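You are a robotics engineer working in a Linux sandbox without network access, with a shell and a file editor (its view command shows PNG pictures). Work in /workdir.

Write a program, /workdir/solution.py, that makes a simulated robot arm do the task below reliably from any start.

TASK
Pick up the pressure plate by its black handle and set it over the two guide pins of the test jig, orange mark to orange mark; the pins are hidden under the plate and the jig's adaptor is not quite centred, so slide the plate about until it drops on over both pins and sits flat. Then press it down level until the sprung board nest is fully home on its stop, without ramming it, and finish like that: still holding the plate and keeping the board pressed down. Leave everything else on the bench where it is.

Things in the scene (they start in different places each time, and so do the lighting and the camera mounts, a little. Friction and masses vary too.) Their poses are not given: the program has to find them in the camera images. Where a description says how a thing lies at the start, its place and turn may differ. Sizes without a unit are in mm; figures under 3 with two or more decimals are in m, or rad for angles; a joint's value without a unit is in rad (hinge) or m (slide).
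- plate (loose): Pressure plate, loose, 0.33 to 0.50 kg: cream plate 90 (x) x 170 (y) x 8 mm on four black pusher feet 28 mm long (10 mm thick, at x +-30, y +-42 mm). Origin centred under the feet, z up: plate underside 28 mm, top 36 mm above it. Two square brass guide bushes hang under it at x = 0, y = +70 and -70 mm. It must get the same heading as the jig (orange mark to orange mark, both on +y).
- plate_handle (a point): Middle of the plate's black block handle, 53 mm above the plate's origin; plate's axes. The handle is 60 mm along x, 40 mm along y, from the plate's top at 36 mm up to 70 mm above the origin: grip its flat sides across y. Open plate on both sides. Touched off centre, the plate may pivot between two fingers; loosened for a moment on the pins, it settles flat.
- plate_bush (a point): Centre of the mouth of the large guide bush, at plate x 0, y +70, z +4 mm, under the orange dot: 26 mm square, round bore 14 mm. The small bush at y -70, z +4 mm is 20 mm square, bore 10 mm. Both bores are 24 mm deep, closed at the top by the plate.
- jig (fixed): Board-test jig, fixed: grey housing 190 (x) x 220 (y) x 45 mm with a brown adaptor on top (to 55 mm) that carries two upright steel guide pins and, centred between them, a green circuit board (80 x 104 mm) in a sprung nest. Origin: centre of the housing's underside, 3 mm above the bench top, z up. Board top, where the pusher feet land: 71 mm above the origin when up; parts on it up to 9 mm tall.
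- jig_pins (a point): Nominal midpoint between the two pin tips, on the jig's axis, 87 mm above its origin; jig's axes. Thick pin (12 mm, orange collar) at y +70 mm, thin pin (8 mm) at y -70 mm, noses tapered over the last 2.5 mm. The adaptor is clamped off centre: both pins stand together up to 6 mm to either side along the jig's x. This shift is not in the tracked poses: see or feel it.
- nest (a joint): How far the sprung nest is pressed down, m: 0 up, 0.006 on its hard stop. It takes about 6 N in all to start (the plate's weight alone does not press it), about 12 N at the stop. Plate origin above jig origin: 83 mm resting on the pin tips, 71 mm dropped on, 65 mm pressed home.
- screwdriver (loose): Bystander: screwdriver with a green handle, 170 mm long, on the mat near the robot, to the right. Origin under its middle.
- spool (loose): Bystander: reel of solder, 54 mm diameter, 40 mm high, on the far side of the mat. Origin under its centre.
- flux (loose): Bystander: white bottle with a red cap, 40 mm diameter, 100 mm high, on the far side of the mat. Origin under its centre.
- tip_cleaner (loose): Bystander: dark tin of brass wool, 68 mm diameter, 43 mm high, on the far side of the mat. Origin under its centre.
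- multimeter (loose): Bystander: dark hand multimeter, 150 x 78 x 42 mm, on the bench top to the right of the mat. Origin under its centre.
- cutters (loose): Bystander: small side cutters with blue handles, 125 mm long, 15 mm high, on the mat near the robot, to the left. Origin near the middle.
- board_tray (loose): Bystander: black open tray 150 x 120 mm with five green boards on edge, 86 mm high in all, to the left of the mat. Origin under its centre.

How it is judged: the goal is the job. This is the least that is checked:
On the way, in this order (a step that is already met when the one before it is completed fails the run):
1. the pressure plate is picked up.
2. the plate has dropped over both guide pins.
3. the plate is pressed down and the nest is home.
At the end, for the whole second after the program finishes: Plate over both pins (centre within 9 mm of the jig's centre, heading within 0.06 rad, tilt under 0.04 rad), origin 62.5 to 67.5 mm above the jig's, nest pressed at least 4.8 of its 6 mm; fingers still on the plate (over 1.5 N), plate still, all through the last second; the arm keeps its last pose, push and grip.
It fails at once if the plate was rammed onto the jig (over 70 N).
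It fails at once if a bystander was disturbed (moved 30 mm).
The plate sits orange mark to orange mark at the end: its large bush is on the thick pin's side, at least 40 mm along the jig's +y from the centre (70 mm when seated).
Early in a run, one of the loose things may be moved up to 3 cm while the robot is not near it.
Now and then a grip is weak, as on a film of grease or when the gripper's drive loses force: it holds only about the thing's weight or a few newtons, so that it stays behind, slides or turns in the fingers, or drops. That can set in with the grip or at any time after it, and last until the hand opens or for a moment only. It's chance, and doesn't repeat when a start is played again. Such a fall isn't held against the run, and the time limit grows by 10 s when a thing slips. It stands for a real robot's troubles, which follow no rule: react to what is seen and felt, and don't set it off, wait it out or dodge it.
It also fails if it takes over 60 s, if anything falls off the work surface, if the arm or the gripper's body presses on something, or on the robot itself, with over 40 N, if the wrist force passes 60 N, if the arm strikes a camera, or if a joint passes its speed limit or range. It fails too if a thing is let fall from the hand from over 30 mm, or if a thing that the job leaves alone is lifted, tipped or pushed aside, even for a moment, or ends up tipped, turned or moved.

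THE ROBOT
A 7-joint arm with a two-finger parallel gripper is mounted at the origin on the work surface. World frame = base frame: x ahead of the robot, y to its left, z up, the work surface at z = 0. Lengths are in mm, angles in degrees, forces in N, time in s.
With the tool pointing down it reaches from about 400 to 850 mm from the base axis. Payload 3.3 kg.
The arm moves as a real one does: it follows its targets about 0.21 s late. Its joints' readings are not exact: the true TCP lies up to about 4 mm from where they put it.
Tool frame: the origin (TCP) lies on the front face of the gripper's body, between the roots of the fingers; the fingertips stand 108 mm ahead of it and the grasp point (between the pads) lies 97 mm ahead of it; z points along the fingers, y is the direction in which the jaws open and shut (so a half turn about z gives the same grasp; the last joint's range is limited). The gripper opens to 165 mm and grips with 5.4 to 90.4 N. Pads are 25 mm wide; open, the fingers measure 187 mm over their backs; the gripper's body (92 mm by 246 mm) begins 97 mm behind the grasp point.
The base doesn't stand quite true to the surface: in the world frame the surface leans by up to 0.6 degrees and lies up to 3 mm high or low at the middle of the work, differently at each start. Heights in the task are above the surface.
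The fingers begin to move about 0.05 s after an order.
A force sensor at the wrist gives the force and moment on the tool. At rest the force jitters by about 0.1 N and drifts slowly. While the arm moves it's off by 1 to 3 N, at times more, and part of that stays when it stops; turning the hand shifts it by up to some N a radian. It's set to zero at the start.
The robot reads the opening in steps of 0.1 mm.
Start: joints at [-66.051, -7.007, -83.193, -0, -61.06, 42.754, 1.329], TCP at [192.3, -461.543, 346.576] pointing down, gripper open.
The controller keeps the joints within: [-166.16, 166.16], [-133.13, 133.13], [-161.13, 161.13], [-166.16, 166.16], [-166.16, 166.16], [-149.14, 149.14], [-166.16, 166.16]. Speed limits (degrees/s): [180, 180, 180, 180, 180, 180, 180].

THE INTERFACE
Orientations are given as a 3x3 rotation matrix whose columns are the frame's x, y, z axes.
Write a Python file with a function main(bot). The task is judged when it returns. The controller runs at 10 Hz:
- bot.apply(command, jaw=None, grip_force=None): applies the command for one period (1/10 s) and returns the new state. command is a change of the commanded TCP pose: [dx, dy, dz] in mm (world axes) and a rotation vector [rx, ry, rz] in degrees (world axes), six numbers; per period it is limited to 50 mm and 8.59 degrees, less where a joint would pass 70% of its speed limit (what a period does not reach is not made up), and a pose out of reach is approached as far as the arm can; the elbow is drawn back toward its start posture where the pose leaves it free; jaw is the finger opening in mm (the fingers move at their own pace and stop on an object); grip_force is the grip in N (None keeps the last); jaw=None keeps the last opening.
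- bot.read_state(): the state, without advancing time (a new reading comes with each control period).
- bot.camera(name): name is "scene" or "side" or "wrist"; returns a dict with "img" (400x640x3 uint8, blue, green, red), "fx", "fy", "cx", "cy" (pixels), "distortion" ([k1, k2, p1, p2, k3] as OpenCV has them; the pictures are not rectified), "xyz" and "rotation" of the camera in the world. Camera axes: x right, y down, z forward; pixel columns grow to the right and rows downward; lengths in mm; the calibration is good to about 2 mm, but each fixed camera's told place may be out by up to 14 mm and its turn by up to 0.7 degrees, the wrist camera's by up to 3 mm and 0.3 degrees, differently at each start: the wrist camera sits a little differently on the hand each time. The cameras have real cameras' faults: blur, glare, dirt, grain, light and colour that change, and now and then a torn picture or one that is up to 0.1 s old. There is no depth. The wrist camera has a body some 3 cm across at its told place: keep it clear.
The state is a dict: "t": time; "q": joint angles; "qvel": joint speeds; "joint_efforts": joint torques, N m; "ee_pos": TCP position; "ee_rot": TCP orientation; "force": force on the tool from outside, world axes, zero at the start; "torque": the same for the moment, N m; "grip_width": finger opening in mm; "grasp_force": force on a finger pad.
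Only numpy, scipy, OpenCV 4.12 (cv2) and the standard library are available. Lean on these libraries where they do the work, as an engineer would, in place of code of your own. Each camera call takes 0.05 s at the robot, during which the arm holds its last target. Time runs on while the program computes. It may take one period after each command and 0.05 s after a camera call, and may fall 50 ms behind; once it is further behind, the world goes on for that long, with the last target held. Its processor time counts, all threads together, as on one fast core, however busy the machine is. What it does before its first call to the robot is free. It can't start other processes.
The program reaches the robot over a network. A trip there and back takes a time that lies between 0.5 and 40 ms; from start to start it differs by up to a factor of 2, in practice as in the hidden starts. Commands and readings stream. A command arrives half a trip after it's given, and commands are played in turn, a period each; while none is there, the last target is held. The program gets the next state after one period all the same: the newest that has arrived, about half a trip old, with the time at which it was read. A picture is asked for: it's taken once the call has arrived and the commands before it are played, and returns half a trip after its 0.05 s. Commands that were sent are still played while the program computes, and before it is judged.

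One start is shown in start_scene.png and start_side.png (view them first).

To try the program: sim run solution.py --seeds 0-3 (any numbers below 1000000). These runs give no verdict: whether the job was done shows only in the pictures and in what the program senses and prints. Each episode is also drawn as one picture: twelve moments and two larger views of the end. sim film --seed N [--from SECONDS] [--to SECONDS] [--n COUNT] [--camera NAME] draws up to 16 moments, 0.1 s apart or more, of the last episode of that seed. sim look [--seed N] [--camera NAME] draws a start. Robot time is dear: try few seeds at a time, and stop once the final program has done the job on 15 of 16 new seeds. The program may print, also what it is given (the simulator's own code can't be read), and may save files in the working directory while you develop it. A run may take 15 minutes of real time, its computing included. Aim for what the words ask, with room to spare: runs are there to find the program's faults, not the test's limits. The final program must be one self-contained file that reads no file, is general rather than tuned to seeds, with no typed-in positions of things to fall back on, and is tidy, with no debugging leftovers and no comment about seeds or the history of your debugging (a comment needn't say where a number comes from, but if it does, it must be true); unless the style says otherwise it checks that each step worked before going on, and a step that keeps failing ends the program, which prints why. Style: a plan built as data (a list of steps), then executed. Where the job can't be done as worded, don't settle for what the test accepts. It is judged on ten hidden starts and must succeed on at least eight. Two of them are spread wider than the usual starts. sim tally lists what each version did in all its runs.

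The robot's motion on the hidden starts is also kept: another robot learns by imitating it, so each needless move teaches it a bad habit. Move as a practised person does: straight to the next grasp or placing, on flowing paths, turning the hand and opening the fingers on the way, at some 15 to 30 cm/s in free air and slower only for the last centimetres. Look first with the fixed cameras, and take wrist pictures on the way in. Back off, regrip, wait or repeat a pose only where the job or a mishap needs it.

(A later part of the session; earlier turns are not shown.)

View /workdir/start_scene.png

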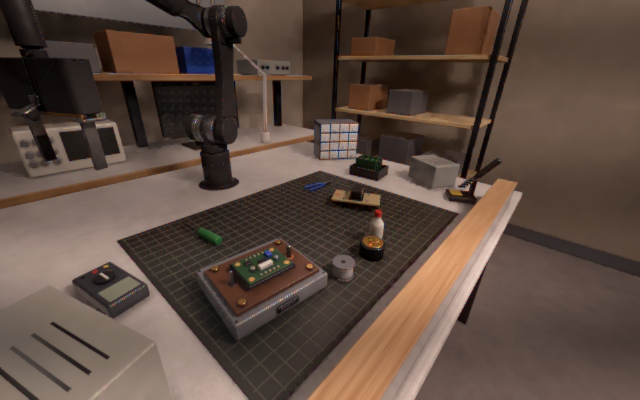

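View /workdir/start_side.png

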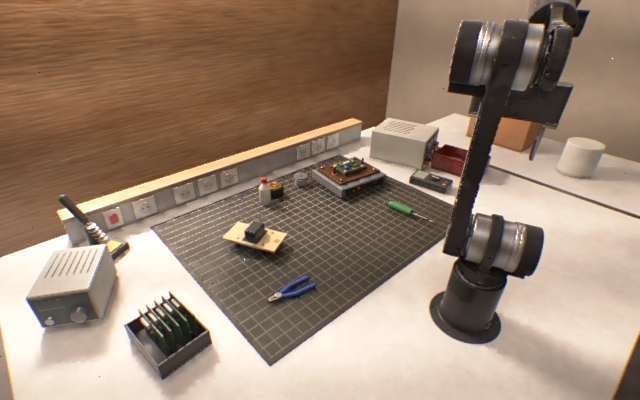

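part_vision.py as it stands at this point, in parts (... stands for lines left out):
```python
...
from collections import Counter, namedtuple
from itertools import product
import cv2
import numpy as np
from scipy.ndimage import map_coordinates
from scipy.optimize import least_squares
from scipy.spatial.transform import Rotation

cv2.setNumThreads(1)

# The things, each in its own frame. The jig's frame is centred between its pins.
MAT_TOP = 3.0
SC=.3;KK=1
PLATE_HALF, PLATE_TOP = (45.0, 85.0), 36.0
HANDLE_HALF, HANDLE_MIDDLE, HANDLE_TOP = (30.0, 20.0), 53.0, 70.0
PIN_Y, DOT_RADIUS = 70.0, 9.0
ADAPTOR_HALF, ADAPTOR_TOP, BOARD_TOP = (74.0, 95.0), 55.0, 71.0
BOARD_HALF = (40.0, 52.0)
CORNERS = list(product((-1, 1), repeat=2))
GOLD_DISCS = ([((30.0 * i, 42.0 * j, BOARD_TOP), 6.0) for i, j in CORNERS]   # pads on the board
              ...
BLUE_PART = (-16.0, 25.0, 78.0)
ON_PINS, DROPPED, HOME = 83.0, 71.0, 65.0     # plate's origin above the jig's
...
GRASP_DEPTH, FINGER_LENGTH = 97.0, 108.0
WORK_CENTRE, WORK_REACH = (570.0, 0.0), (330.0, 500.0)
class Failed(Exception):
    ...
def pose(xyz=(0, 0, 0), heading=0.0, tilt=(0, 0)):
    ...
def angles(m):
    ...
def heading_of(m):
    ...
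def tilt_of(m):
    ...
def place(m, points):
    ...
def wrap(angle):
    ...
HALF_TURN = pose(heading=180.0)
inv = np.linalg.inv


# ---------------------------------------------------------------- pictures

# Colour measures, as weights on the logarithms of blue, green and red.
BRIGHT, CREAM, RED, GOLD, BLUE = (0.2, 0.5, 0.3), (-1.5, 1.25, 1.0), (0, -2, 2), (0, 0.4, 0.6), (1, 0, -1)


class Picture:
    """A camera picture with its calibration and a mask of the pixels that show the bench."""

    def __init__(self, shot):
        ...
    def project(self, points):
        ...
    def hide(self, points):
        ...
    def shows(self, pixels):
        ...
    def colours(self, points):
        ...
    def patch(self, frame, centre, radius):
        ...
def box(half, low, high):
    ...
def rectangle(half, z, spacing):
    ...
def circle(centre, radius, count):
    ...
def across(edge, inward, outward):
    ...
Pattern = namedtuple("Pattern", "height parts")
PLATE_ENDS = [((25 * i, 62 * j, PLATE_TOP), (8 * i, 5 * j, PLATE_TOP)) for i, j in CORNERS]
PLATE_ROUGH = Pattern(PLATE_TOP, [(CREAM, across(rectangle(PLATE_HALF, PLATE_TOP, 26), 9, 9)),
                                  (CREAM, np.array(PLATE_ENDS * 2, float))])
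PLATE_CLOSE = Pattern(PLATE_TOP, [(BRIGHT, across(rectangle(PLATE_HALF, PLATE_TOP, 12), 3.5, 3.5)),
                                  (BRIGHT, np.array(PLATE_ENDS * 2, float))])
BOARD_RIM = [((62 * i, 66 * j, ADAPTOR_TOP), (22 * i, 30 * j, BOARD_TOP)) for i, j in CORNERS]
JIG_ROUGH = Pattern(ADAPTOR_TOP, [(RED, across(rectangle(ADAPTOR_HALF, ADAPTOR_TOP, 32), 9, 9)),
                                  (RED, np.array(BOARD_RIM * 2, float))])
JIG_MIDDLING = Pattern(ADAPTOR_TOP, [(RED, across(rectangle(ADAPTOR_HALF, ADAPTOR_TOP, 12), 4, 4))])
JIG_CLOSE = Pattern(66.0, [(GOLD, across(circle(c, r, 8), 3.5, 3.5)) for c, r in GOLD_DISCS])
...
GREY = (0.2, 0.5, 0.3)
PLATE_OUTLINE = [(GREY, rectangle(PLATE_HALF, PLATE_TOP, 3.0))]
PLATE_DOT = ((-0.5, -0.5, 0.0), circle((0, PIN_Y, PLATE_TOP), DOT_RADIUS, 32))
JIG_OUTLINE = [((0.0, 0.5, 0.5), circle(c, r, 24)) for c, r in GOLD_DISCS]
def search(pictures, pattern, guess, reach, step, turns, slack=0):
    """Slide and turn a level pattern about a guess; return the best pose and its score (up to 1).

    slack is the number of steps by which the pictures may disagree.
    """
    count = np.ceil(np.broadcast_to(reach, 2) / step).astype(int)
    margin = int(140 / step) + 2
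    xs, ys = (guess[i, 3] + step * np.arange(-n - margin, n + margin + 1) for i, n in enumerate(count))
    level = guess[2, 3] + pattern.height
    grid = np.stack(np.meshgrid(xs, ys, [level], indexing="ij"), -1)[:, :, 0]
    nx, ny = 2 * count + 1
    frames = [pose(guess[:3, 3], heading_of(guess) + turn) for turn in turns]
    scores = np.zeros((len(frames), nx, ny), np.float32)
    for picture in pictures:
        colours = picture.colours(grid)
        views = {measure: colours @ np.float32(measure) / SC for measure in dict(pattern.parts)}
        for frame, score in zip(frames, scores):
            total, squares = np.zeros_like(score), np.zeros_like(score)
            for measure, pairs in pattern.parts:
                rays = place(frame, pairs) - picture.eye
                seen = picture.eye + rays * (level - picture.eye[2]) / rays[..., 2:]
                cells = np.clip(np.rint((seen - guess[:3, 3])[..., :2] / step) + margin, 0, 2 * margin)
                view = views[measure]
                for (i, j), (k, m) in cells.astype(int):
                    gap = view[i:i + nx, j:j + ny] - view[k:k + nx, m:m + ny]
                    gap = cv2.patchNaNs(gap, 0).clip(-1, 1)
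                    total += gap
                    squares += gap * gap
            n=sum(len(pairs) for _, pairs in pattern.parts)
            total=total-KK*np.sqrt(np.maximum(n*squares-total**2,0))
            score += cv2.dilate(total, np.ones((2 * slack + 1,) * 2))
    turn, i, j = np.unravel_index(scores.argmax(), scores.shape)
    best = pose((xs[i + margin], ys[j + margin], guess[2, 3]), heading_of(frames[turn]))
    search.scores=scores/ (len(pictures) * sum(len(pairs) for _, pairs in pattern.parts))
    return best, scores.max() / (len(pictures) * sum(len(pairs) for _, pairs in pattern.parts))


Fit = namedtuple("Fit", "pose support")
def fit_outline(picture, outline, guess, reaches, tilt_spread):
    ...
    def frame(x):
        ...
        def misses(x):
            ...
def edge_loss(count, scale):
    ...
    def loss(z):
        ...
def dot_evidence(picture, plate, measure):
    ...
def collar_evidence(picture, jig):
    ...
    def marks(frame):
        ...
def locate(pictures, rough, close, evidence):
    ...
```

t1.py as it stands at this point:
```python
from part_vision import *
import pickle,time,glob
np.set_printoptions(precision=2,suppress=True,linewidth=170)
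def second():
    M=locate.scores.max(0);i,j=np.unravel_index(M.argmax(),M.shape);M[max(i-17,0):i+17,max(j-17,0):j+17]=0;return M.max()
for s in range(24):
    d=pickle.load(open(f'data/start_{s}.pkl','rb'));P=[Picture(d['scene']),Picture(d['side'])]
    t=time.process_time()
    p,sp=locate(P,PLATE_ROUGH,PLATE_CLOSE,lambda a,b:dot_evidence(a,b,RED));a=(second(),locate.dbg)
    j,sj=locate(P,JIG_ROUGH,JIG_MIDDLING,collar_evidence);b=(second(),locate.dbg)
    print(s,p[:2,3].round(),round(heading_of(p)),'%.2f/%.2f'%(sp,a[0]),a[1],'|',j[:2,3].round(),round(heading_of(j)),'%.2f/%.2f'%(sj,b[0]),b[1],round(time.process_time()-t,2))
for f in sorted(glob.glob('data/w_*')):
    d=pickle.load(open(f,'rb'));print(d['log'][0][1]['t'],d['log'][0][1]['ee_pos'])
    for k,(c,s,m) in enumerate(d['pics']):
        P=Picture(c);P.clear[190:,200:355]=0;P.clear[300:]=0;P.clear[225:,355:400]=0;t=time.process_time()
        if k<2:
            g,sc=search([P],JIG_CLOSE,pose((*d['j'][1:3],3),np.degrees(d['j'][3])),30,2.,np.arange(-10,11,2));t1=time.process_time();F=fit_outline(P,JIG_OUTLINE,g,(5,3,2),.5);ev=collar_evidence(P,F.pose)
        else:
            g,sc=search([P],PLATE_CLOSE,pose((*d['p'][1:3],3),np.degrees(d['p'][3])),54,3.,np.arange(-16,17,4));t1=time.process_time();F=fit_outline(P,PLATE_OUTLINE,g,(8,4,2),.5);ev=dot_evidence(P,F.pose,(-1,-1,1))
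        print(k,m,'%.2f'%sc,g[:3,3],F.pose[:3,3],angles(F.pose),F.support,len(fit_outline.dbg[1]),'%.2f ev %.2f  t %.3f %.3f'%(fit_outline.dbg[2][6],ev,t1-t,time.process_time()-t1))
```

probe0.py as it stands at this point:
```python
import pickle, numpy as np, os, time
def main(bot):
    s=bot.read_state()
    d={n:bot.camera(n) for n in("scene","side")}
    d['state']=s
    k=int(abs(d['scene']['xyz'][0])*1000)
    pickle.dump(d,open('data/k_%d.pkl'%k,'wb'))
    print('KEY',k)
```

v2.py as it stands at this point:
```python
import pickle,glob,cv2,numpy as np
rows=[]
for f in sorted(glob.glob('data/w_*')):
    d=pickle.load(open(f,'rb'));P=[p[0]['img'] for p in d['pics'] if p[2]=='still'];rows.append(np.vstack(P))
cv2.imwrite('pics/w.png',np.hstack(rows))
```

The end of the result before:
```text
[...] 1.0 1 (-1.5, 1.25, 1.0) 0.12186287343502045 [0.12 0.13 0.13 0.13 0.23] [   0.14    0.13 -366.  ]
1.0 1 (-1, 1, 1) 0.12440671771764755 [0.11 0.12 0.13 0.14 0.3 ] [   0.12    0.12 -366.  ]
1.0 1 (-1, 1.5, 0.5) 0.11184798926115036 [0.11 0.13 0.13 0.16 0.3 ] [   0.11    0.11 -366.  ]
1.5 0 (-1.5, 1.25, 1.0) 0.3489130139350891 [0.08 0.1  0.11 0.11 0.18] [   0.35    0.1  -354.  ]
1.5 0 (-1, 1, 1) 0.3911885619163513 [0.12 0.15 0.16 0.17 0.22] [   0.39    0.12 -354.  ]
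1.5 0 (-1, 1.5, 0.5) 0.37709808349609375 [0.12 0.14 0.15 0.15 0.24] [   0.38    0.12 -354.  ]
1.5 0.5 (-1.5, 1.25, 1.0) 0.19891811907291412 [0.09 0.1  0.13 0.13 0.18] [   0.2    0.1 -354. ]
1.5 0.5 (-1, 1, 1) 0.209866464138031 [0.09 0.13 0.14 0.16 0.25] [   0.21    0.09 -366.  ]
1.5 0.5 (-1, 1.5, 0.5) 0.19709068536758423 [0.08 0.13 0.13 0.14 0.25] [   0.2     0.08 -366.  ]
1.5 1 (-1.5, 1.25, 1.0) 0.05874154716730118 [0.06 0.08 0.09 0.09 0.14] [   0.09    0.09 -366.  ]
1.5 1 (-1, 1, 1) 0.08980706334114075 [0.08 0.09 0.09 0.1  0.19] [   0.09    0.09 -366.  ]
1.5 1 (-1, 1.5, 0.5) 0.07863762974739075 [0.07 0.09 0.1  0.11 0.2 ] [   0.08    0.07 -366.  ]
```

```bash
cd /workdir; python3 - <<'E'
t=open('part_vision.py').read()
t=t.replace("total, squares = np.zeros_like(score), np.zeros_like(score)","total = np.zeros_like(score)")
t=t.replace("""                    gap = cv2.patchNaNs(gap, 0).clip(-1, 1)
                    total += gap
                    squares += gap * gap
            n=sum(len(pairs) for _, pairs in pattern.parts)
            total=total-KK*np.sqrt(np.maximum(n*squares-total**2,0))
""","""                    total += cv2.patchNaNs(gap, 0).clip(-1, 1)
""").replace("\nSC=.3;KK=1","").replace(" / SC for"," for")
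t=t.replace("BRIGHT, CREAM, RED, GOLD, BLUE = (0.2, 0.5, 0.3), (-1.5, 1.25, 1.0), (0, -2, 2), (0, 0.4, 0.6), (1, 0, -1)",
"BRIGHT, CREAM, GOLD = (0.4, 1.0, 0.6), (-1.25, 1.1, 1.0), (0, 1.2, 1.8)\nRED, BLUE, ORANGE = (0, -3, 3), (2, 0, -2), (-1, -1, 1)")
open('part_vision.py','w').write(t)
t=open('t1.py').read()
t=t.replace("    p,sp=","    j,sj=locate(P,JIG_ROUGH,JIG_MIDDLING,collar_evidence);b=(second(),locate.dbg)\n    for q in P: q.hide(place(j,box(ADAPTOR_HALF,30,BOARD_TOP)))\n    p,sp=").replace("locate.dbg)\n    j,sj=locate(P,JIG_ROUGH,JIG_MIDDLING,collar_evidence);b=(second(),locate.dbg)\n    print","locate.dbg)\n    print")
open('t1.py','w').write(t)
E
OMP_NUM_THREADS=1 python3 t1.py | head -24
cat > part_motion.py <<'E'


def on_marked_end(picture, plate):
    """The plate's pose, reversed if the wrist picture shows the orange dot at its other end."""
    return plate @ HALF_TURN if dot_evidence(picture, plate, ORANGE) < -0.1 else plate


# ---------------------------------------------------------------- the arm

PERIOD = 0.1
FREE_SPEED, TURN_SPEED = 280.0, 75.0
TWIST_LIMIT = 164.0      # of the last joint
LAG = 3                  # periods after which the arm has all but caught up
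FLIP = np.diag([1.0, -1.0, -1.0])


class Arm:
    """Moves the hand by smooth strokes that may overlap, so that a path flows and can be corrected.

    The hand's frame is the tool's, turned over so that z points up. Strokes run in the coordinates
    (bearing, radius, height, twist of the last joint, tilt about x, tilt about y): a path between
    two reachable poses then keeps clear of the base and within the last joint's range.
    """

    def __init__(self, bot):
        self.bot, self.state = bot, bot.read_state()
        self.twist_zero = 0.0
        self.twist_zero = self.state["q"][6] - self.twist_for(self.hand)
        self.sent = self.goal = self.coordinates(self.hand)
        self.strokes = np.zeros((0, 6))
        self.jaw = self.grip_force = None
        self.mount = inv(self.hand) @ self.camera_frame(Picture(bot.camera("wrist")))

    @property
    def hand(self):
        m = pose(self.state["ee_pos"])
        m[:3, :3] = self.state["ee_rot"] @ FLIP
        return m

    @property
    def periods_left(self):
        return len(self.strokes)

    @staticmethod
    def camera_frame(picture):
        m = pose(picture.eye)
        m[:3, :3] = picture.axes
        return m

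    def twist_for(self, hand):
        bearing = np.degrees(np.arctan2(hand[1, 3], hand[0, 3]))
        return wrap(bearing - heading_of(hand) + self.twist_zero)

    def coordinates(self, hand):
        x, y, z = hand[:3, 3]
        twist = np.clip(self.twist_for(hand), -TWIST_LIMIT, TWIST_LIMIT)
        return np.array([np.degrees(np.arctan2(y, x)), np.hypot(x, y), z, twist, *angles(hand)[1:]])

    def frame(self, c):
        bearing = np.radians(c[0])
        return pose((c[1] * np.cos(bearing), c[1] * np.sin(bearing), c[2]),
                    c[0] - c[3] + self.twist_zero, c[4:])

    @property
    def target(self):
        """Where the strokes under way will leave the hand."""
        return self.frame(self.goal)

    def aim(self, hand, speed=FREE_SPEED, ramp=4, delay=0):
        """Add a stroke that ends at this pose; it starts after delay and eases over ramp periods."""
        goal = self.coordinates(hand)
        change = goal - self.goal
        length = np.linalg.norm([np.radians(change[0]) * (goal[1] + self.goal[1]) / 2, *change[1:3]])
        turn = np.linalg.norm([change[0] - change[3], *change[4:]])
        cruise = max(length / speed, turn / TURN_SPEED, abs(change[3]) / (1.3 * TURN_SPEED)) / PERIOD
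        shares = np.convolve(np.ones(max(int(np.ceil(cruise)), 2)), np.hanning(ramp + 2)[1:-1])
        end = delay + len(shares)
        self.strokes = np.pad(self.strokes, ((0, max(end - self.periods_left, 0)), (0, 0)))
        self.strokes[delay:end] += np.outer(shares / shares.sum(), change)
        self.goal = goal

    def nudge(self, shift, turn=0.0):
        """Shift and turn the hand within the coming period."""
        goal = self.coordinates(moved(self.target, shift, turn))
        self.strokes = np.pad(self.strokes, ((0, int(not self.periods_left)), (0, 0)))
        self.strokes[0] += goal - self.goal
        self.goal = goal

    def halt(self):
        self.strokes, self.goal = self.strokes[:0], self.sent

    def tick(self):
        """Play one period."""
        before = self.frame(self.sent)
        self.sent = self.sent + self.strokes[:1].sum(0)
        self.strokes = self.strokes[1:]
        after = self.frame(self.sent)
        turn = Rotation.from_matrix(after[:3, :3] @ before[:3, :3].T).as_rotvec(degrees=True)
        self.state = self.bot.apply(np.r_[after[:3, 3] - before[:3, 3], turn], self.jaw, self.grip_force)

    def run(self, leave=0, watch=None):
        """Play the strokes until leave periods of them remain (negative: rest that long after them)."""
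        for _ in range(self.periods_left - leave):
            self.tick()
            if watch:
                watch()

    def rest(self, periods):
        """Hold still; return the mean upward force on the hand."""
        forces = []
        for _ in range(periods):
            self.tick()
            forces.append(self.state["force"][2])
        return np.mean(forces)

    def synchronise(self):
        """At rest in free air: take the pose that is read as the pose that is commanded."""
        self.sent = self.goal = self.coordinates(self.hand)

    def look(self):
        """Take a wrist picture with the hand masked out; return it with the hand's pose at the time."""
        picture = Picture(self.bot.camera("wrist"))
        gap = self.state["grip_width"] / 2
        if self.periods_left:
            self.tick()      # the arm moves on while the picture is worked on
        hand = self.camera_frame(picture) @ inv(self.mount)
        picture.clear[190:, 200:355] = 0      # the camera's bracket
        picture.clear[315:] = 0               # the gripper's body
        for side in (-1, 1):
            finger = box((17, 10), -FINGER_LENGTH - 3, 0) + (0, side * (gap + 6), 0)
            picture.hide(place(hand, finger))
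        return picture, hand


def moved(m, shift=(0, 0, 0), turn=0.0):
    """A frame shifted along the world's axes and turned about its own vertical."""
    return pose(m[:3, 3] + shift, heading_of(m) + turn, angles(m)[1:])


def levelled(m):
    return pose(m[:3, 3], heading_of(m))


def raised(m, height):
    return moved(m, (0, 0, height - m[2, 3]))
E
cat > part_job0.py <<'E'


class Job:
    def __init__(self, bot):
        self.bot, self.arm = bot, Arm(bot)

def P(m): return np.r_[m[:3,3],angles(m)].round(2)
def main(bot):
    arm=Arm(bot)
    pics=[Picture(bot.camera(n)) for n in("scene","side")]
    jig,_=locate(pics,JIG_ROUGH,JIG_MIDDLING,collar_evidence)
    for q in pics: q.hide(place(jig,box(ADAPTOR_HALF,30,BOARD_TOP)))
    plate,_=locate(pics,PLATE_ROUGH,PLATE_CLOSE,lambda a,b:dot_evidence(a,b,RED))
    print(P(jig),P(plate))
    grip=pose((0,0,HANDLE_MIDDLE+GRASP_DEPTH),180)
    arm.jaw=72;arm.grip_force=60
    arm.aim(moved(plate@grip,(0,0,130)));arm.run(2)
    p,h=arm.look();g,s=search([p],PLATE_CLOSE,plate,60,3.,np.arange(-16,17,4));F=fit_outline(p,PLATE_OUTLINE,g,(8,4,2),.5);plate=on_marked_end(p,F.pose);print(P(plate),F.support)
    arm.aim(moved(levelled(plate)@grip,(0,0,40)),200);arm.run(1)
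    p,h=arm.look();F=fit_outline(p,PLATE_OUTLINE,plate,(12,5,2),.5);plate=F.pose;print(P(plate),F.support)
    arm.aim(moved(levelled(plate)@grip,(0,0,-1)),80);arm.run(-1)
    arm.jaw=0
    for i in range(8): arm.tick();print(arm.state['grip_width'],arm.state['grasp_force'],arm.state['force'].round(1))
    arm.synchronise()
    def inhand(p,h,held):
        F=fit_outline(p,PLATE_OUTLINE+[PLATE_DOT],h@held,(10,4,2),2);print('held',P(inv(h)@F.pose),F.support,fit_outline.dbg[2][6]);return inv(h)@F.pose
    p,h=arm.look();held=inhand(p,h,inv(h)@plate)
    arm.aim(moved(arm.target,(0,0,122)));arm.run(2)
    p,h=arm.look();held=inhand(p,h,held)
    arm.aim(pose((0,0,0))@moved(jig,(0,0,122))@pose((-35,0,0))@inv(held));arm.run(0)
    p,h=arm.look();held=inhand(p,h,held);p.hide(place(h@held,box((48,88),26,36)))
    g,s=search([p],JIG_CLOSE,jig,44,2.,np.arange(-10,11,2));F=fit_outline(p,JIG_OUTLINE,g,(6,3,2),.5);jig=levelled(F.pose);print('jig',P(F.pose),F.support,s)
    arm.aim(moved(jig,(0,0,95))@inv(held),120);arm.run(-3)
    p,h=arm.look();held=inhand(p,h,held);p.hide(place(h@held,box((48,88),26,36)))
    F=fit_outline(p,JIG_OUTLINE,jig,(6,3,2),.5);jig=levelled(F.pose);print('jig',P(F.pose),F.support)
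    print('rel',P(inv(jig)@h@held));arm.synchronise()
    f0=arm.rest(2)
    arm.aim(moved(jig,(0,0,87))@inv(held),60,2);arm.run()
    for i in range(60):
        f=arm.state['force'][2]-f0
        print(P(inv(jig)@arm.hand@held),round((inv(jig)@arm.target@held)[2,3],1),arm.state['force'].round(1),round(f,1),arm.state['torque'].round(2))
        if f>15:break
        arm.nudge((0,0,-1 if f<3 else -.5));arm.tick()
    for i in range(6):
        arm.tick();print(P(inv(jig)@arm.hand@held),round((inv(jig)@arm.target@held)[2,3],1),arm.state['force'].round(1))
    p,h=arm.look();held=inhand(p,h,held);p.hide(place(h@held,box((48,88),26,36)))
    F=fit_outline(p,JIG_OUTLINE,jig,(6,3,2),.5);print('jig',P(F.pose),F.support,'rel',P(inv(F.pose)@h@held))
E
cat > rec.py <<'E'

_main=main
def main(bot):
    import pickle
    np.set_printoptions(suppress=True,linewidth=170,precision=2)
    class B:
        log=[];pics=[]
        def read_state(s): return bot.read_state()
        def apply(s,c,jaw=None,grip_force=None):
            r=bot.apply(c,jaw,grip_force);s.log.append((c,jaw,r));return r
        def camera(s,n):
            r=bot.camera(n);s.pics.append((n,r,len(s.log)));return r
    b=B()
    try:_main(b)
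    finally:
        k=[int(r['xyz'][0]*1000) for n,r,_ in b.pics if n=='scene'][0];print('KEY',k)
        pickle.dump(dict(log=b.log,pics=b.pics),open('data/k_%d.pkl'%k,'wb'))
E
cat > go.sh <<'E'
#!/bin/bash
sim run $1 --seeds $2 > o.txt; python3 - <<'F'
import re,os
t=open('o.txt').read()
for blk in re.split(r'(?m)^(?=seed \d+:)',t):
    m=re.search(r'seed (\d+):.*?KEY (\d+)',blk,re.S)
    if m: os.replace(f'data/k_{m[2]}.pkl',f'data/run_{m[1]}.pkl')
F
cat o.txt
E
cat > sheet.py <<'E'
import sys,pickle,cv2,numpy as np
rows=[]
for s in sys.argv[1:]:
    d=pickle.load(open(f'data/run_{s}.pkl','rb'));P=[r['img'][:330,80:560].copy() for n,r,_ in d['pics'] if n=='wrist'][1:]
    for i,p in enumerate(P): cv2.putText(p,f'{s}:{i}',(5,320),0,.7,(0,0,255),2)
    P+=[P[0]*0]*(-len(P)%4);rows+=[np.hstack(P[i:i+4]) for i in range(0,len(P),4)]
cv2.imwrite('pics/w.png',np.vstack(rows))
E
chmod +x go.sh; cat part_vision.py part_motion.py part_job0.py rec.py > dev.py; ./go.sh dev.py 0-1; python3 sheet.py 0 1
```

View /workdir/pics/w.png

```text
0 [532. -25.] -72 0.62/0.39 [(-74, 0.48, 0.07), (-72, 0.86, 0.36)] | [534. 248.] -16 0.49/0.22 [(-16, 0.18, 0.14), (-16, 0.56, 1.55)] 0.12
1 [620. 256.] -4 0.56/0.33 [(-4, 0.55, 0.61), (-4, 0.87, 0.68)] | [ 568. -272.] 16 0.42/0.24 [(24, 0.16, -0.0), (16, 0.46, 2.29)] 0.1
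2 [ 527. -149.] -133 0.66/0.34 [(48, 0.91, -0.74), (46, 0.87, 0.0)] | [524. 275.] -14 0.51/0.26 [(-14, 0.33, 0.21), (-14, 0.54, 1.19)] 0.11
3 [ 603. -236.] -16 0.71/0.38 [(-16, 0.9, 0.81), (-18, 0.62, 0.47)] | [647.  86.] 12 0.62/0.34 [(12, 0.57, -0.19), (10, 0.3, 1.18)] 0.1
4 [ 513. -274.] -131 0.62/0.31 [(50, 0.69, -0.74), (48, 0.86, 0.02)] | [633. 102.] -14 0.55/0.34 [(-14, 0.28, 0.65), (-14, 0.56, 1.46)] 0.1
5 [575. -83.] -73 0.67/0.36 [(-74, 0.82, 0.6), (-72, 0.75, 0.11)] | [614. 150.] -5 0.45/0.28 [(-4, 0.36, -0.26), (-6, 0.41, 1.62)] 0.1
6 [678. -82.] -159 0.65/0.32 [(22, 0.8, -0.78), (18, 0.62, -0.42)] | [499. 244.] -4 0.60/0.30 [(-4, 0.29, -0.39), (-4, 0.43, 1.58)] 0.1
7 [601. 315.] -120 0.59/0.32 [(60, 0.53, 0.0), (60, 0.92, -0.42)] | [ 538. -131.] -10 0.55/0.25 [(-10, 0.29, 0.38), (-10, 0.35, 1.72)] 0.11
8 [ 573. -222.] 79 0.61/0.37 [(78, 0.79, 0.23), (82, 0.64, 0.49)] | [477. 238.] 10 0.43/0.24 [(20, 0.16, 0.08), (10, 0.45, 1.25)] 0.1
9 [584. 147.] -94 0.55/0.36 [(-98, 0.36, 0.24), (-94, 0.9, 0.57)] | [606. -50.] 10 0.47/0.24 [(10, 0.26, -0.19), (10, 0.46, 1.98)] 0.1
10 [ 535. -235.] 48 0.61/0.36 [(48, 0.89, 0.13), (48, 0.89, 0.44)] | [563. 209.] -12 0.43/0.25 [(-12, 0.22, 0.14), (-12, 0.33, 1.16)] 0.1
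11 [ 566. -188.] 158 0.76/0.37 [(-22, 0.88, -0.93), (-22, 0.73, -0.31)] | [567.  72.] -16 0.58/0.25 [(-16, 0.42, 1.22), (-16, 0.35, 1.73)] 0.1
12 [628. 321.] 10 0.55/0.41 [(12, 0.35, 0.09), (10, 0.85, 0.77)] | [ 606. -229.] -12 0.57/0.22 [(-12, 0.59, 1.05), (-10, 0.25, 1.04)] 0.1
13 [ 510. -176.] 167 0.80/0.39 [(-12, 0.84, -0.73), (-14, 0.82, -0.44)] | [524. 262.] 0 0.61/0.24 [(12, 0.18, -0.05), (0, 0.65, 1.74)] 0.11
14 [626. 130.] 66 0.57/0.43 [(66, 0.61, 0.0), (66, 0.88, 0.55)] | [ 606. -145.] 12 0.50/0.29 [(12, 0.52, 1.3), (14, 0.28, 0.57)] 0.1
15 [ 534. -362.] 76 0.49/0.33 [(76, 0.96, 0.58), (76, 0.5, 0.38)] | [638. 265.] -16 0.44/0.28 [(-8, 0.19, 0.68), (-16, 0.52, 1.03)] 0.1
16 [454. 280.] -1 0.59/0.33 [(2, 0.44, 0.01), (-2, 0.7, 0.72)] | [ 480. -147.] -7 0.45/0.21 [(-8, 0.25, 0.69), (-6, 0.29, 0.82)] 0.11
17 [ 448. -251.] 42 0.64/0.33 [(42, 0.78, 0.23), (42, 0.77, 0.72)] | [591. 202.] -4 0.49/0.25 [(-4, 0.29, 0.29), (-4, 0.4, 1.33)] 0.11
18 [589. 163.] -100 0.66/0.39 [(80, 0.66, -0.7), (80, 0.79, -0.63)] | [ 665. -225.] -14 0.45/0.24 [(-14, 0.41, 1.41), (-16, 0.24, 1.34)] 0.11
19 [524. 247.] -34 0.71/0.40 [(-34, 0.63, 0.0), (-34, 0.89, 0.83)] | [ 432. -134.] 1 0.56/0.22 [(0, 0.42, 0.51), (2, 0.42, 1.26)] 0.1
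20 [521. 219.] 108 0.73/0.38 [(-72, 0.69, -0.49), (-72, 0.83, -0.73)] | [ 455. -140.] 0 0.64/0.25 [(0, 0.45, 0.72), (0, 0.33, 1.91)] 0.11
21 [ 556. -140.] 88 0.73/0.34 [(-94, 0.57, -0.66), (-92, 0.81, -0.4)] | [492. 252.] -14 0.50/0.26 [(-22, 0.12, 0.16), (-14, 0.6, 1.05)] 0.1
22 [645. 185.] 21 0.60/0.38 [(22, 0.78, -0.02), (20, 0.88, 0.58)] | [473. -79.] 5 0.63/0.29 [(4, 0.45, 0.79), (6, 0.54, 1.91)] 0.09
23 [636. -87.] 89 0.75/0.44 [(-92, 0.88, -1.01), (-90, 0.7, -0.3)] | [536. 123.] -13 0.44/0.27 [(-14, 0.44, 0.03), (-12, 0.4, 0.92)] 0.09
seed 0: ran (14.14 s, 0.06 s of it while the program computed)
  peaks (forces smoothed over 0.04 s; joint_speed as a share of its limit): {'wrist_N': 13.56, 'joint_speed': 0.18}
  printed:
    [532.06 248.     3.   -16.     0.     0.  ] [532.44 -24.89   3.   -72.22   0.     0.  ]
    [557.09 -43.35   3.06 -73.31  -0.01   0.  ] 77
    [554.23 -45.22   9.1  -73.23   0.03   0.02] 81
    70.035 0.0 [ 0.2  0.3 -0.2]
    49.565000000000005 0.0 [ 0.1  0.  -0. ]
    39.79 59.99792218208313 [0.2 0.3 1. ]
    39.79 59.998056292533875 [0.2 0.6 1.8]
    39.79 59.99772548675537 [0.2 0.5 2.5]
    39.79 59.998018741607666 [0.1 0.4 3. ]
    39.79 59.99857842922211 [0.1 0.5 3.6]
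    39.79 59.999306201934814 [0.2 0.5 4.3]
    held [   1.46    1.53 -151.79 -179.8     0.13   -0.8 ] 98 -0.1490740033410132
    held [   1.46    1.77 -150.83 -179.61    1.93   -1.24] 96 0.015619223954553356
    held [   1.04    0.72 -149.97 -179.48    1.41   -0.33] 83 -0.008912489152181168
    jig [553.6  238.15   7.75 -16.3    0.35  -0.12] 67 0.42738152
    held [   0.45   -0.34 -147.5  -179.5     1.22   -0.13] 81 0.008524026583014396
    jig [554.05 237.25  10.26 -16.36   0.07  -0.02] 37
    rel [-1.11  0.76 94.79 -0.05  0.06 -0.16]
    [-0.62  2.04 93.3   0.23  0.08 -0.13] 87.0 [-1.  -0.4 -4.5] 0.2 [-0.07  0.09 -0.  ]
    [ 0.96  2.17 91.57  0.2   0.14 -0.2 ] 86.0 [-0.1 -0.  -4.7] 0.1 [-0.04  0.02 -0.02]
    [ 0.89  1.35 89.    0.18  0.06 -0.11] 85.0 [-0.4 -0.7 -4.5] 0.2 [-0.08  0.07  0.  ]
    [ 0.61  0.91 86.93  0.17  0.03 -0.04] 84.0 [-0.4 -0.2 -4.8] -0.1 [-0.07  0.06  0.  ]
    [ 0.78  0.84 85.55  0.28  0.03 -0.05] 83.0 [-0.3 -0.7 -3.6] 1.2 [-0.29 -0.11  0.05]
    [ 1.71  0.94 84.48  0.2   0.1  -0.14] 82.0 [-0.6 -0.3 -4.8] -0.1 [-0.11 -0.03 -0.  ]
    [ 1.63  0.51 83.07  0.16  0.08 -0.1 ] 81.0 [-0.3  0.2 -4.6] 0.1 [-0.11 -0.06  0.03]
    [ 1.7   0.6  81.96  0.13  0.09 -0.11] 80.0 [-0.3  0.3 -4.8] -0.1 [-0.1  -0.04  0.03]
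    [ 1.67  0.59 80.98  0.12  0.09 -0.11] 79.0 [-0.2 -0.2 -4.8] -0.1 [-0.14 -0.16  0.05]
    [ 1.67  0.46 80.05  0.11  0.08 -0.1 ] 78.0 [ 0.4 -0.6 -4.5] 0.3 [-0.13 -0.22  0.05]
    [ 1.76  0.26 79.09  0.08  0.07 -0.09] 77.0 [ 0.6  0.2 -4.7] 0.0 [-0.02 -0.28  0.06]
    [ 1.73  0.3  78.13  0.09  0.07 -0.09] 76.0 [ 0.9  0.1 -4.3] 0.4 [-0.06 -0.36  0.08]
    [ 1.68  0.35 77.15  0.09  0.07 -0.09] 75.0 [ 1.5 -0.4 -4.1] 0.6 [-0.08 -0.46  0.1 ]
    [ 1.61  0.43 76.16  0.11  0.06 -0.09] 74.0 [ 1.3 -0.6 -3.8] 0.9 [-0.2  -0.59  0.15]
    [ 1.48  0.57 75.38  0.13  0.06 -0.09] 73.0 [ 1.4 -0.9 -0.6] 4.1 [-0.52 -0.64  0.15]
    [ 1.47  0.58 75.17  0.14  0.04 -0.12] 72.5 [ 1.  -0.8  2.3] 7.0 [-0.6  -0.43  0.11]
    [ 1.45  0.58 74.48  0.16  0.03 -0.14] 72.0 [ 1.  -0.7  2.7] 7.4 [-0.6  -0.44  0.1 ]
    [ 1.45  0.58 73.76  0.17  0.02 -0.16] 71.5 [ 0.5 -0.5  3.1] 7.8 [-0.6  -0.45  0.08]
    [ 1.44  0.59 72.99  0.18  0.01 -0.16] 71.0 [ 0.7 -0.9  3.9] 8.7 [-0.6  -0.48  0.08]
    [ 1.43  0.59 72.28  0.18  0.01 -0.15] 70.5 [ 0.8 -0.6  4.5] 9.2 [-0.59 -0.5   0.08]
    [ 1.4   0.6  71.63  0.18  0.01 -0.15] 70.0 [ 1.5 -0.9  5. ] 9.7 [-0.69 -0.59  0.09]
    [ 1.41  0.61 71.1   0.18  0.01 -0.14] 69.5 [ 1.2 -0.8  5.7] 10.4 [-0.71 -0.6   0.1 ]
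    [ 1.42  0.62 70.69  0.17  0.01 -0.14] 69.0 [ 1.3 -0.8  6.3] 11.0 [-0.73 -0.57  0.09]
    [ 1.42  0.63 70.28  0.17  0.01 -0.15] 68.5 [ 1.3 -0.9  6.6] 11.3 [-0.74 -0.54  0.1 ]
    [ 1.42  0.62 69.88  0.17  0.01 -0.15] 68.0 [ 1.1 -0.8  6.9] 11.6 [-0.76 -0.51  0.09]
    [ 1.43  0.63 69.48  0.17  0.01 -0.15] 67.5 [ 1.5 -0.7  7. ] 11.7 [-0.76 -0.51  0.1 ]
    [ 1.43  0.64 69.1   0.17  0.01 -0.15] 67.0 [ 1.  -0.5  8.9] 13.6 [-0.82 -0.41  0.08]
    [ 1.44  0.65 69.07  0.17  0.02 -0.16] 66.5 [ 0.5 -0.6 10.8] 15.6 [-0.9  -0.27  0.06]
    [ 1.44  0.65 69.04  0.17  0.01 -0.15] 66.5 [ 0.5 -0.5 12.3]
    [ 1.44  0.65 69.02  0.17  0.01 -0.15] 66.5 [ 0.5 -0.4 13. ]
    [ 1.44  0.65 69.02  0.17  0.01 -0.15] 66.5 [ 0.4 -0.4 13.3]
    [ 1.44  0.65 69.02  0.17  0.01 -0.15] 66.5 [ 0.4 -0.4 13.4]
    [ 1.44  0.65 69.02  0.17  0.01 -0.15] 66.5 [ 0.6 -0.3 13.6]
    [ 1.44  0.65 69.02  0.17  0.01 -0.15] 66.5 [ 0.5 -0.4 13.5]
    held [   0.22    3.5  -147.77 -179.38    1.02   -0.18] 83 -0.03752524615922734
    jig [554.24 237.     9.47 -16.5    0.06  -0.02] 37 rel [ 1.41 -2.93 69.47  0.42  0.15 -0.11]
    KEY 1056887
seed 1: ran (19.55 s, 0.07 s of it while the program computed)
  peaks (forces smoothed over 0.04 s; joint_speed as a share of its limit): {'wrist_N': 19.19, 'joint_speed': 0.18}
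  printed:
    [ 566.45 -270.26    3.     16.13    0.      0.  ] [619.48 255.86   3.    -4.     0.     0.  ]
    [653.63 250.9    3.53  -4.55  -0.01  -0.12] 111
    [653.85 250.71   0.95  -4.55  -0.02  -0.04] 88
    70.035 0.0 [-0.2  0.8 -0.3]
    49.565000000000005 0.0 [0.2 0.5 0.3]
    39.79 59.98899221420288 [-0.1  0.9  1.6]
    39.79 59.990277886390686 [-0.4  0.6  1.7]
    39.905 28.97155523300171 [-1.   0.1  2. ]
    39.905 27.723649442195892 [-0.9  0.2  2.1]
    39.905 27.706668376922607 [-0.7  0.4  2.3]
    39.905 27.706552147865295 [-0.5  0.2  2.3]
    held [   1.77   -1.61 -151.86 -179.68   -0.4    -1.15] 110 0.2588628890386256
    held [  -5.04   -5.73 -141.42 -177.14    3.24    0.4 ] 32 0.01066411591040426
    held [  -7.98   -4.62 -137.3  -177.79    3.27    1.27] 16 -0.07422700487412975
    jig [ 586.15 -286.96    4.3    15.75   -0.02    0.12] 95 0.5
    held [ -10.99   -5.25 -131.05 -177.87    3.57    1.61] 39 -0.011835365005936523
    jig [ 586.68 -286.64    4.44   15.78    0.03    0.02] 48
    rel [  2.02   1.01 101.19   0.    -0.35  -0.27]
    [ 2.18 -1.24 95.88 -0.04 -0.33 -0.22] 87.0 [-0.1  0.7  0.8] 0.8 [-0.07 -0.07 -0.01]
    [ 1.08 -1.2  91.52 -0.05 -0.19 -0.08] 86.0 [ 0.8 -0.  -0. ] -0.0 [-0.08 -0.06 -0.02]
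    [ 0.35 -1.2  88.4  -0.07 -0.09 -0.  ] 85.0 [ 0.5  0.8 -0.3] -0.3 [-0.09 -0.04 -0.  ]
    [ 0.17 -1.13 86.49 -0.07 -0.05  0.01] 84.0 [ 0.3  0.9 -0.3] -0.3 [-0.08 -0.05 -0.01]
    [ 0.12 -1.1  85.15 -0.08 -0.03  0.01] 83.0 [ 0.2  1.  -0.1] -0.1 [-0.1  -0.05 -0.01]
    [ 0.09 -1.07 84.   -0.08 -0.02  0.01] 82.0 [0.1 0.5 0.1] 0.1 [-0.08 -0.05 -0.02]
    [ 0.07 -1.05 82.92 -0.08 -0.02  0.01] 81.0 [0.1 0.8 0.6] 0.6 [-0.08 -0.05 -0.01]
    [ 0.06 -1.03 81.87 -0.08 -0.01  0.01] 80.0 [0.3 0.8 0.6] 0.6 [-0.09 -0.05 -0.01]
    [ 0.06 -1.01 80.84 -0.08 -0.01  0.01] 79.0 [0.2 0.8 0.7] 0.7 [-0.07 -0.05 -0.02]
    [ 0.06 -1.   79.81 -0.08 -0.01  0.01] 78.0 [-0.2  0.5  0.6] 0.6 [-0.09 -0.04 -0.01]
    [ 0.06 -1.   78.8  -0.08 -0.01  0.01] 77.0 [0.4 0.7 0. ] 0.0 [-0.1  -0.05 -0.02]
    [ 0.05 -0.99 77.79 -0.08 -0.01  0.01] 76.0 [0.3 0.8 0.3] 0.4 [-0.08 -0.05 -0.01]
    [ 0.05 -1.   76.79 -0.08 -0.01  0.01] 75.0 [0.3 0.7 0.2] 0.3 [-0.09 -0.06 -0.01]
    [ 0.05 -1.   75.78 -0.08 -0.01  0.01] 74.0 [0.1 0.9 0.5] 0.5 [-0.09 -0.06 -0.02]
    [ 0.05 -1.   74.78 -0.08 -0.01  0.01] 73.0 [0.5 1.1 0.2] 0.2 [-0.09 -0.05 -0.01]
    [ 0.05 -0.99 73.78 -0.08 -0.01  0.01] 72.0 [0.4 0.9 0.4] 0.4 [-0.08 -0.06 -0.01]
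    [ 0.05 -1.   72.79 -0.08 -0.01  0.01] 71.0 [0.2 0.5 0.4] 0.4 [-0.09 -0.05 -0.02]
    [ 0.04 -1.   71.78 -0.08 -0.01  0.01] 70.0 [0.4 0.6 0.4] 0.4 [-0.09 -0.06 -0.01]
    [ 0.04 -1.   70.78 -0.08 -0.01  0.01] 69.0 [0.6 0.8 0.1] 0.1 [-0.09 -0.06 -0.02]
    [ 0.05 -1.   69.78 -0.08 -0.01  0.01] 68.0 [ 0.6  0.8 -0.1] -0.1 [-0.09 -0.06 -0.01]
    [ 0.05 -0.99 68.78 -0.08 -0.    0.01] 67.0 [ 0.5  0.9 -0.2] -0.2 [-0.09 -0.06 -0.01]
    [ 0.05 -0.99 67.78 -0.08 -0.    0.01] 66.0 [ 0.1  1.  -0.1] -0.1 [-0.08 -0.05 -0.  ]
    [ 0.04 -0.99 66.78 -0.08 -0.01  0.01] 65.0 [0.2 0.6 0.2] 0.3 [-0.1  -0.05 -0.02]
    [ 0.05 -1.   65.78 -0.08 -0.01  0.01] 64.0 [0.5 0.7 0.7] 0.7 [-0.08 -0.06 -0.01]
    [ 0.05 -0.99 64.78 -0.08 -0.    0.01] 63.0 [0.2 0.6 0.3] 0.3 [-0.09 -0.04 -0.03]
    [ 0.05 -1.   63.78 -0.08 -0.    0.01] 62.0 [-0.   0.7  0.2] 0.2 [-0.1  -0.05 -0.01]
    [ 0.04 -1.   62.78 -0.08 -0.    0.01] 61.0 [-0.   1.2 -0.2] -0.2 [-0.1  -0.06 -0.02]
    [ 0.04 -1.   61.78 -0.08 -0.    0.01] 60.0 [-0.   0.9 -0.2] -0.2 [-0.1  -0.06 -0.01]
    [ 0.05 -1.   60.78 -0.08 -0.    0.01] 59.0 [0.4 0.8 0.1] 0.1 [-0.09 -0.06 -0.01]
    [ 0.05 -1.   59.78 -0.08 -0.    0.01] 58.0 [ 0.4  0.8 -0.1] -0.1 [-0.09 -0.06 -0.02]
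    [ 0.04 -1.   58.78 -0.08 -0.    0.01] 57.0 [0.1 0.7 0.3] 0.3 [-0.09 -0.05 -0.01]
    [ 0.04 -1.   57.78 -0.08 -0.    0.01] 56.0 [0.  0.6 0.3] 0.3 [-0.09 -0.06 -0.  ]
    [ 0.04 -1.   56.78 -0.08 -0.    0.01] 55.0 [0.2 0.6 0.3] 0.3 [-0.09 -0.06 -0.02]
    [ 0.04 -1.   55.78 -0.08 -0.    0.01] 54.0 [0.  0.4 0.1] 0.1 [-0.08 -0.06 -0.01]
    [ 0.04 -1.01 54.78 -0.08 -0.    0.01] 53.0 [ 0.1  1.  -0.1] -0.1 [-0.07 -0.06 -0.01]
    [ 0.04 -1.   53.78 -0.08 -0.    0.01] 52.0 [0.5 0.3 0.1] 0.1 [-0.07 -0.05 -0.01]
    [ 0.05 -1.01 52.79 -0.08 -0.    0.01] 51.0 [0.2 0.4 0.1] 0.1 [-0.08 -0.05 -0.01]
    [ 0.04 -1.   51.78 -0.08 -0.    0.01] 50.0 [ 0.1  0.7 -0.1] -0.1 [-0.09 -0.06 -0.01]
    [ 0.02 -0.96 50.79 -0.08  0.    0.01] 49.0 [-0.1  0.9 -0.1] -0.1 [-0.05 -0.04 -0.  ]
    [-0.01 -0.94 50.28 -0.06  0.    0.02] 48.0 [-0.2  1.2  3.3] 3.3 [ 0.05  0.04 -0.02]
    [-0.02 -0.93 50.18 -0.04  0.01  0.02] 47.5 [-0.2  0.8  6.4] 6.4 [ 0.1   0.01 -0.02]
    [-0.03 -0.94 49.82 -0.04  0.    0.01] 47.0 [-0.2  0.9  6.7] 6.7 [ 0.1   0.01 -0.01]
    [-0.03 -0.93 49.41 -0.04  0.    0.01] 46.5 [-0.4  0.7  6.8] 6.8 [ 0.11  0.02 -0.01]
    [-0.02 -0.93 48.98 -0.03  0.    0.01] 46.0 [-0.3  1.1  7.5] 7.5 [ 0.13  0.03 -0.  ]
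    [-0.02 -0.94 48.57 -0.01  0.    0.01] 45.5 [-0.3  1.2  7.8] 7.8 [ 0.13  0.06 -0.01]
    [-0.03 -0.94 48.17  0.   -0.    0.01] 45.0 [-0.4  0.9  8.1] 8.1 [ 0.15  0.08 -0.01]
    [-0.03 -0.93 47.77  0.01 -0.    0.  ] 44.5 [-0.4  1.   8.3] 8.3 [ 0.15  0.09 -0.  ]
    [-0.03 -0.93 47.38  0.03 -0.    0.  ] 44.0 [-0.6  1.   8.8] 8.8 [ 0.16  0.12 -0.02]
    [-0.03 -0.93 46.98  0.04 -0.   -0.  ] 43.5 [-0.6  1.   9.3] 9.3 [ 0.18  0.15 -0.01]
    [-0.03 -0.93 46.59  0.06 -0.   -0.  ] 43.0 [-0.7  1.   9.7] 9.7 [ 0.2   0.16 -0.01]
    [-0.03 -0.93 46.2   0.06 -0.   -0.  ] 42.5 [-0.6  1.1  9.8] 9.8 [ 0.2   0.19 -0.01]
    [-0.03 -0.93 45.8   0.07 -0.01 -0.01] 42.0 [-0.9  0.9 10.6] 10.6 [ 0.21  0.2  -0.  ]
    [-0.03 -0.93 45.41  0.09 -0.01 -0.01] 41.5 [-1.1  1.1 10.6] 10.6 [ 0.23  0.23 -0.01]
    [-0.04 -0.93 45.02  0.1  -0.01 -0.01] 41.0 [-0.9  1.3 11.1] 11.1 [0.25 0.25 0.  ]
    [-0.04 -0.93 44.62  0.11 -0.01 -0.01] 40.5 [-1.   1.1 11.2] 11.2 [ 0.24  0.27 -0.02]
    [-0.04 -0.93 44.23  0.11 -0.01 -0.01] 40.0 [-0.9  1.1 11.3] 11.3 [ 0.27  0.29 -0.  ]
    [-0.04 -0.93 44.1   0.13 -0.01 -0.01] 39.5 [-1.3  1.5 13.7] 13.7 [ 0.37  0.38 -0.01]
    [-0.03 -0.94 44.08  0.13 -0.01 -0.02] 39.0 [-1.7  1.6 15.8] 15.8 [0.44 0.49 0.01]
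    [-0.03 -0.95 44.04  0.14 -0.01 -0.02] 39.0 [-2.1  1.8 17.6]
    [-0.02 -0.95 44.03  0.14 -0.02 -0.02] 39.0 [-2.3  1.9 18.5]
    [-0.02 -0.95 44.02  0.14 -0.02 -0.02] 39.0 [-2.3  2.  18.9]
    [-0.02 -0.95 44.02  0.14 -0.02 -0.02] 39.0 [-2.4  2.1 19. ]
    [-0.03 -0.95 44.03  0.14 -0.02 -0.02] 39.0 [-2.5  2.1 19.1]
    [-0.02 -0.95 44.02  0.14 -0.02 -0.02] 39.0 [-2.5  2.  19.1]
    held [  -9.56   -3.64 -123.28 -178.14    3.19    1.14] 77 0.06747915868611382
    jig [ 586.76 -286.8     4.49   15.81    0.03    0.04] 48 rel [-1.37 -2.77 51.67 -0.13  0.34  0.4 ]
    KEY 1066468
seed 0 drawn, picture: /workdir/pics/film_31_0.png
seed 1 drawn, picture: /workdir/pics/film_31_1.png
2 run
```

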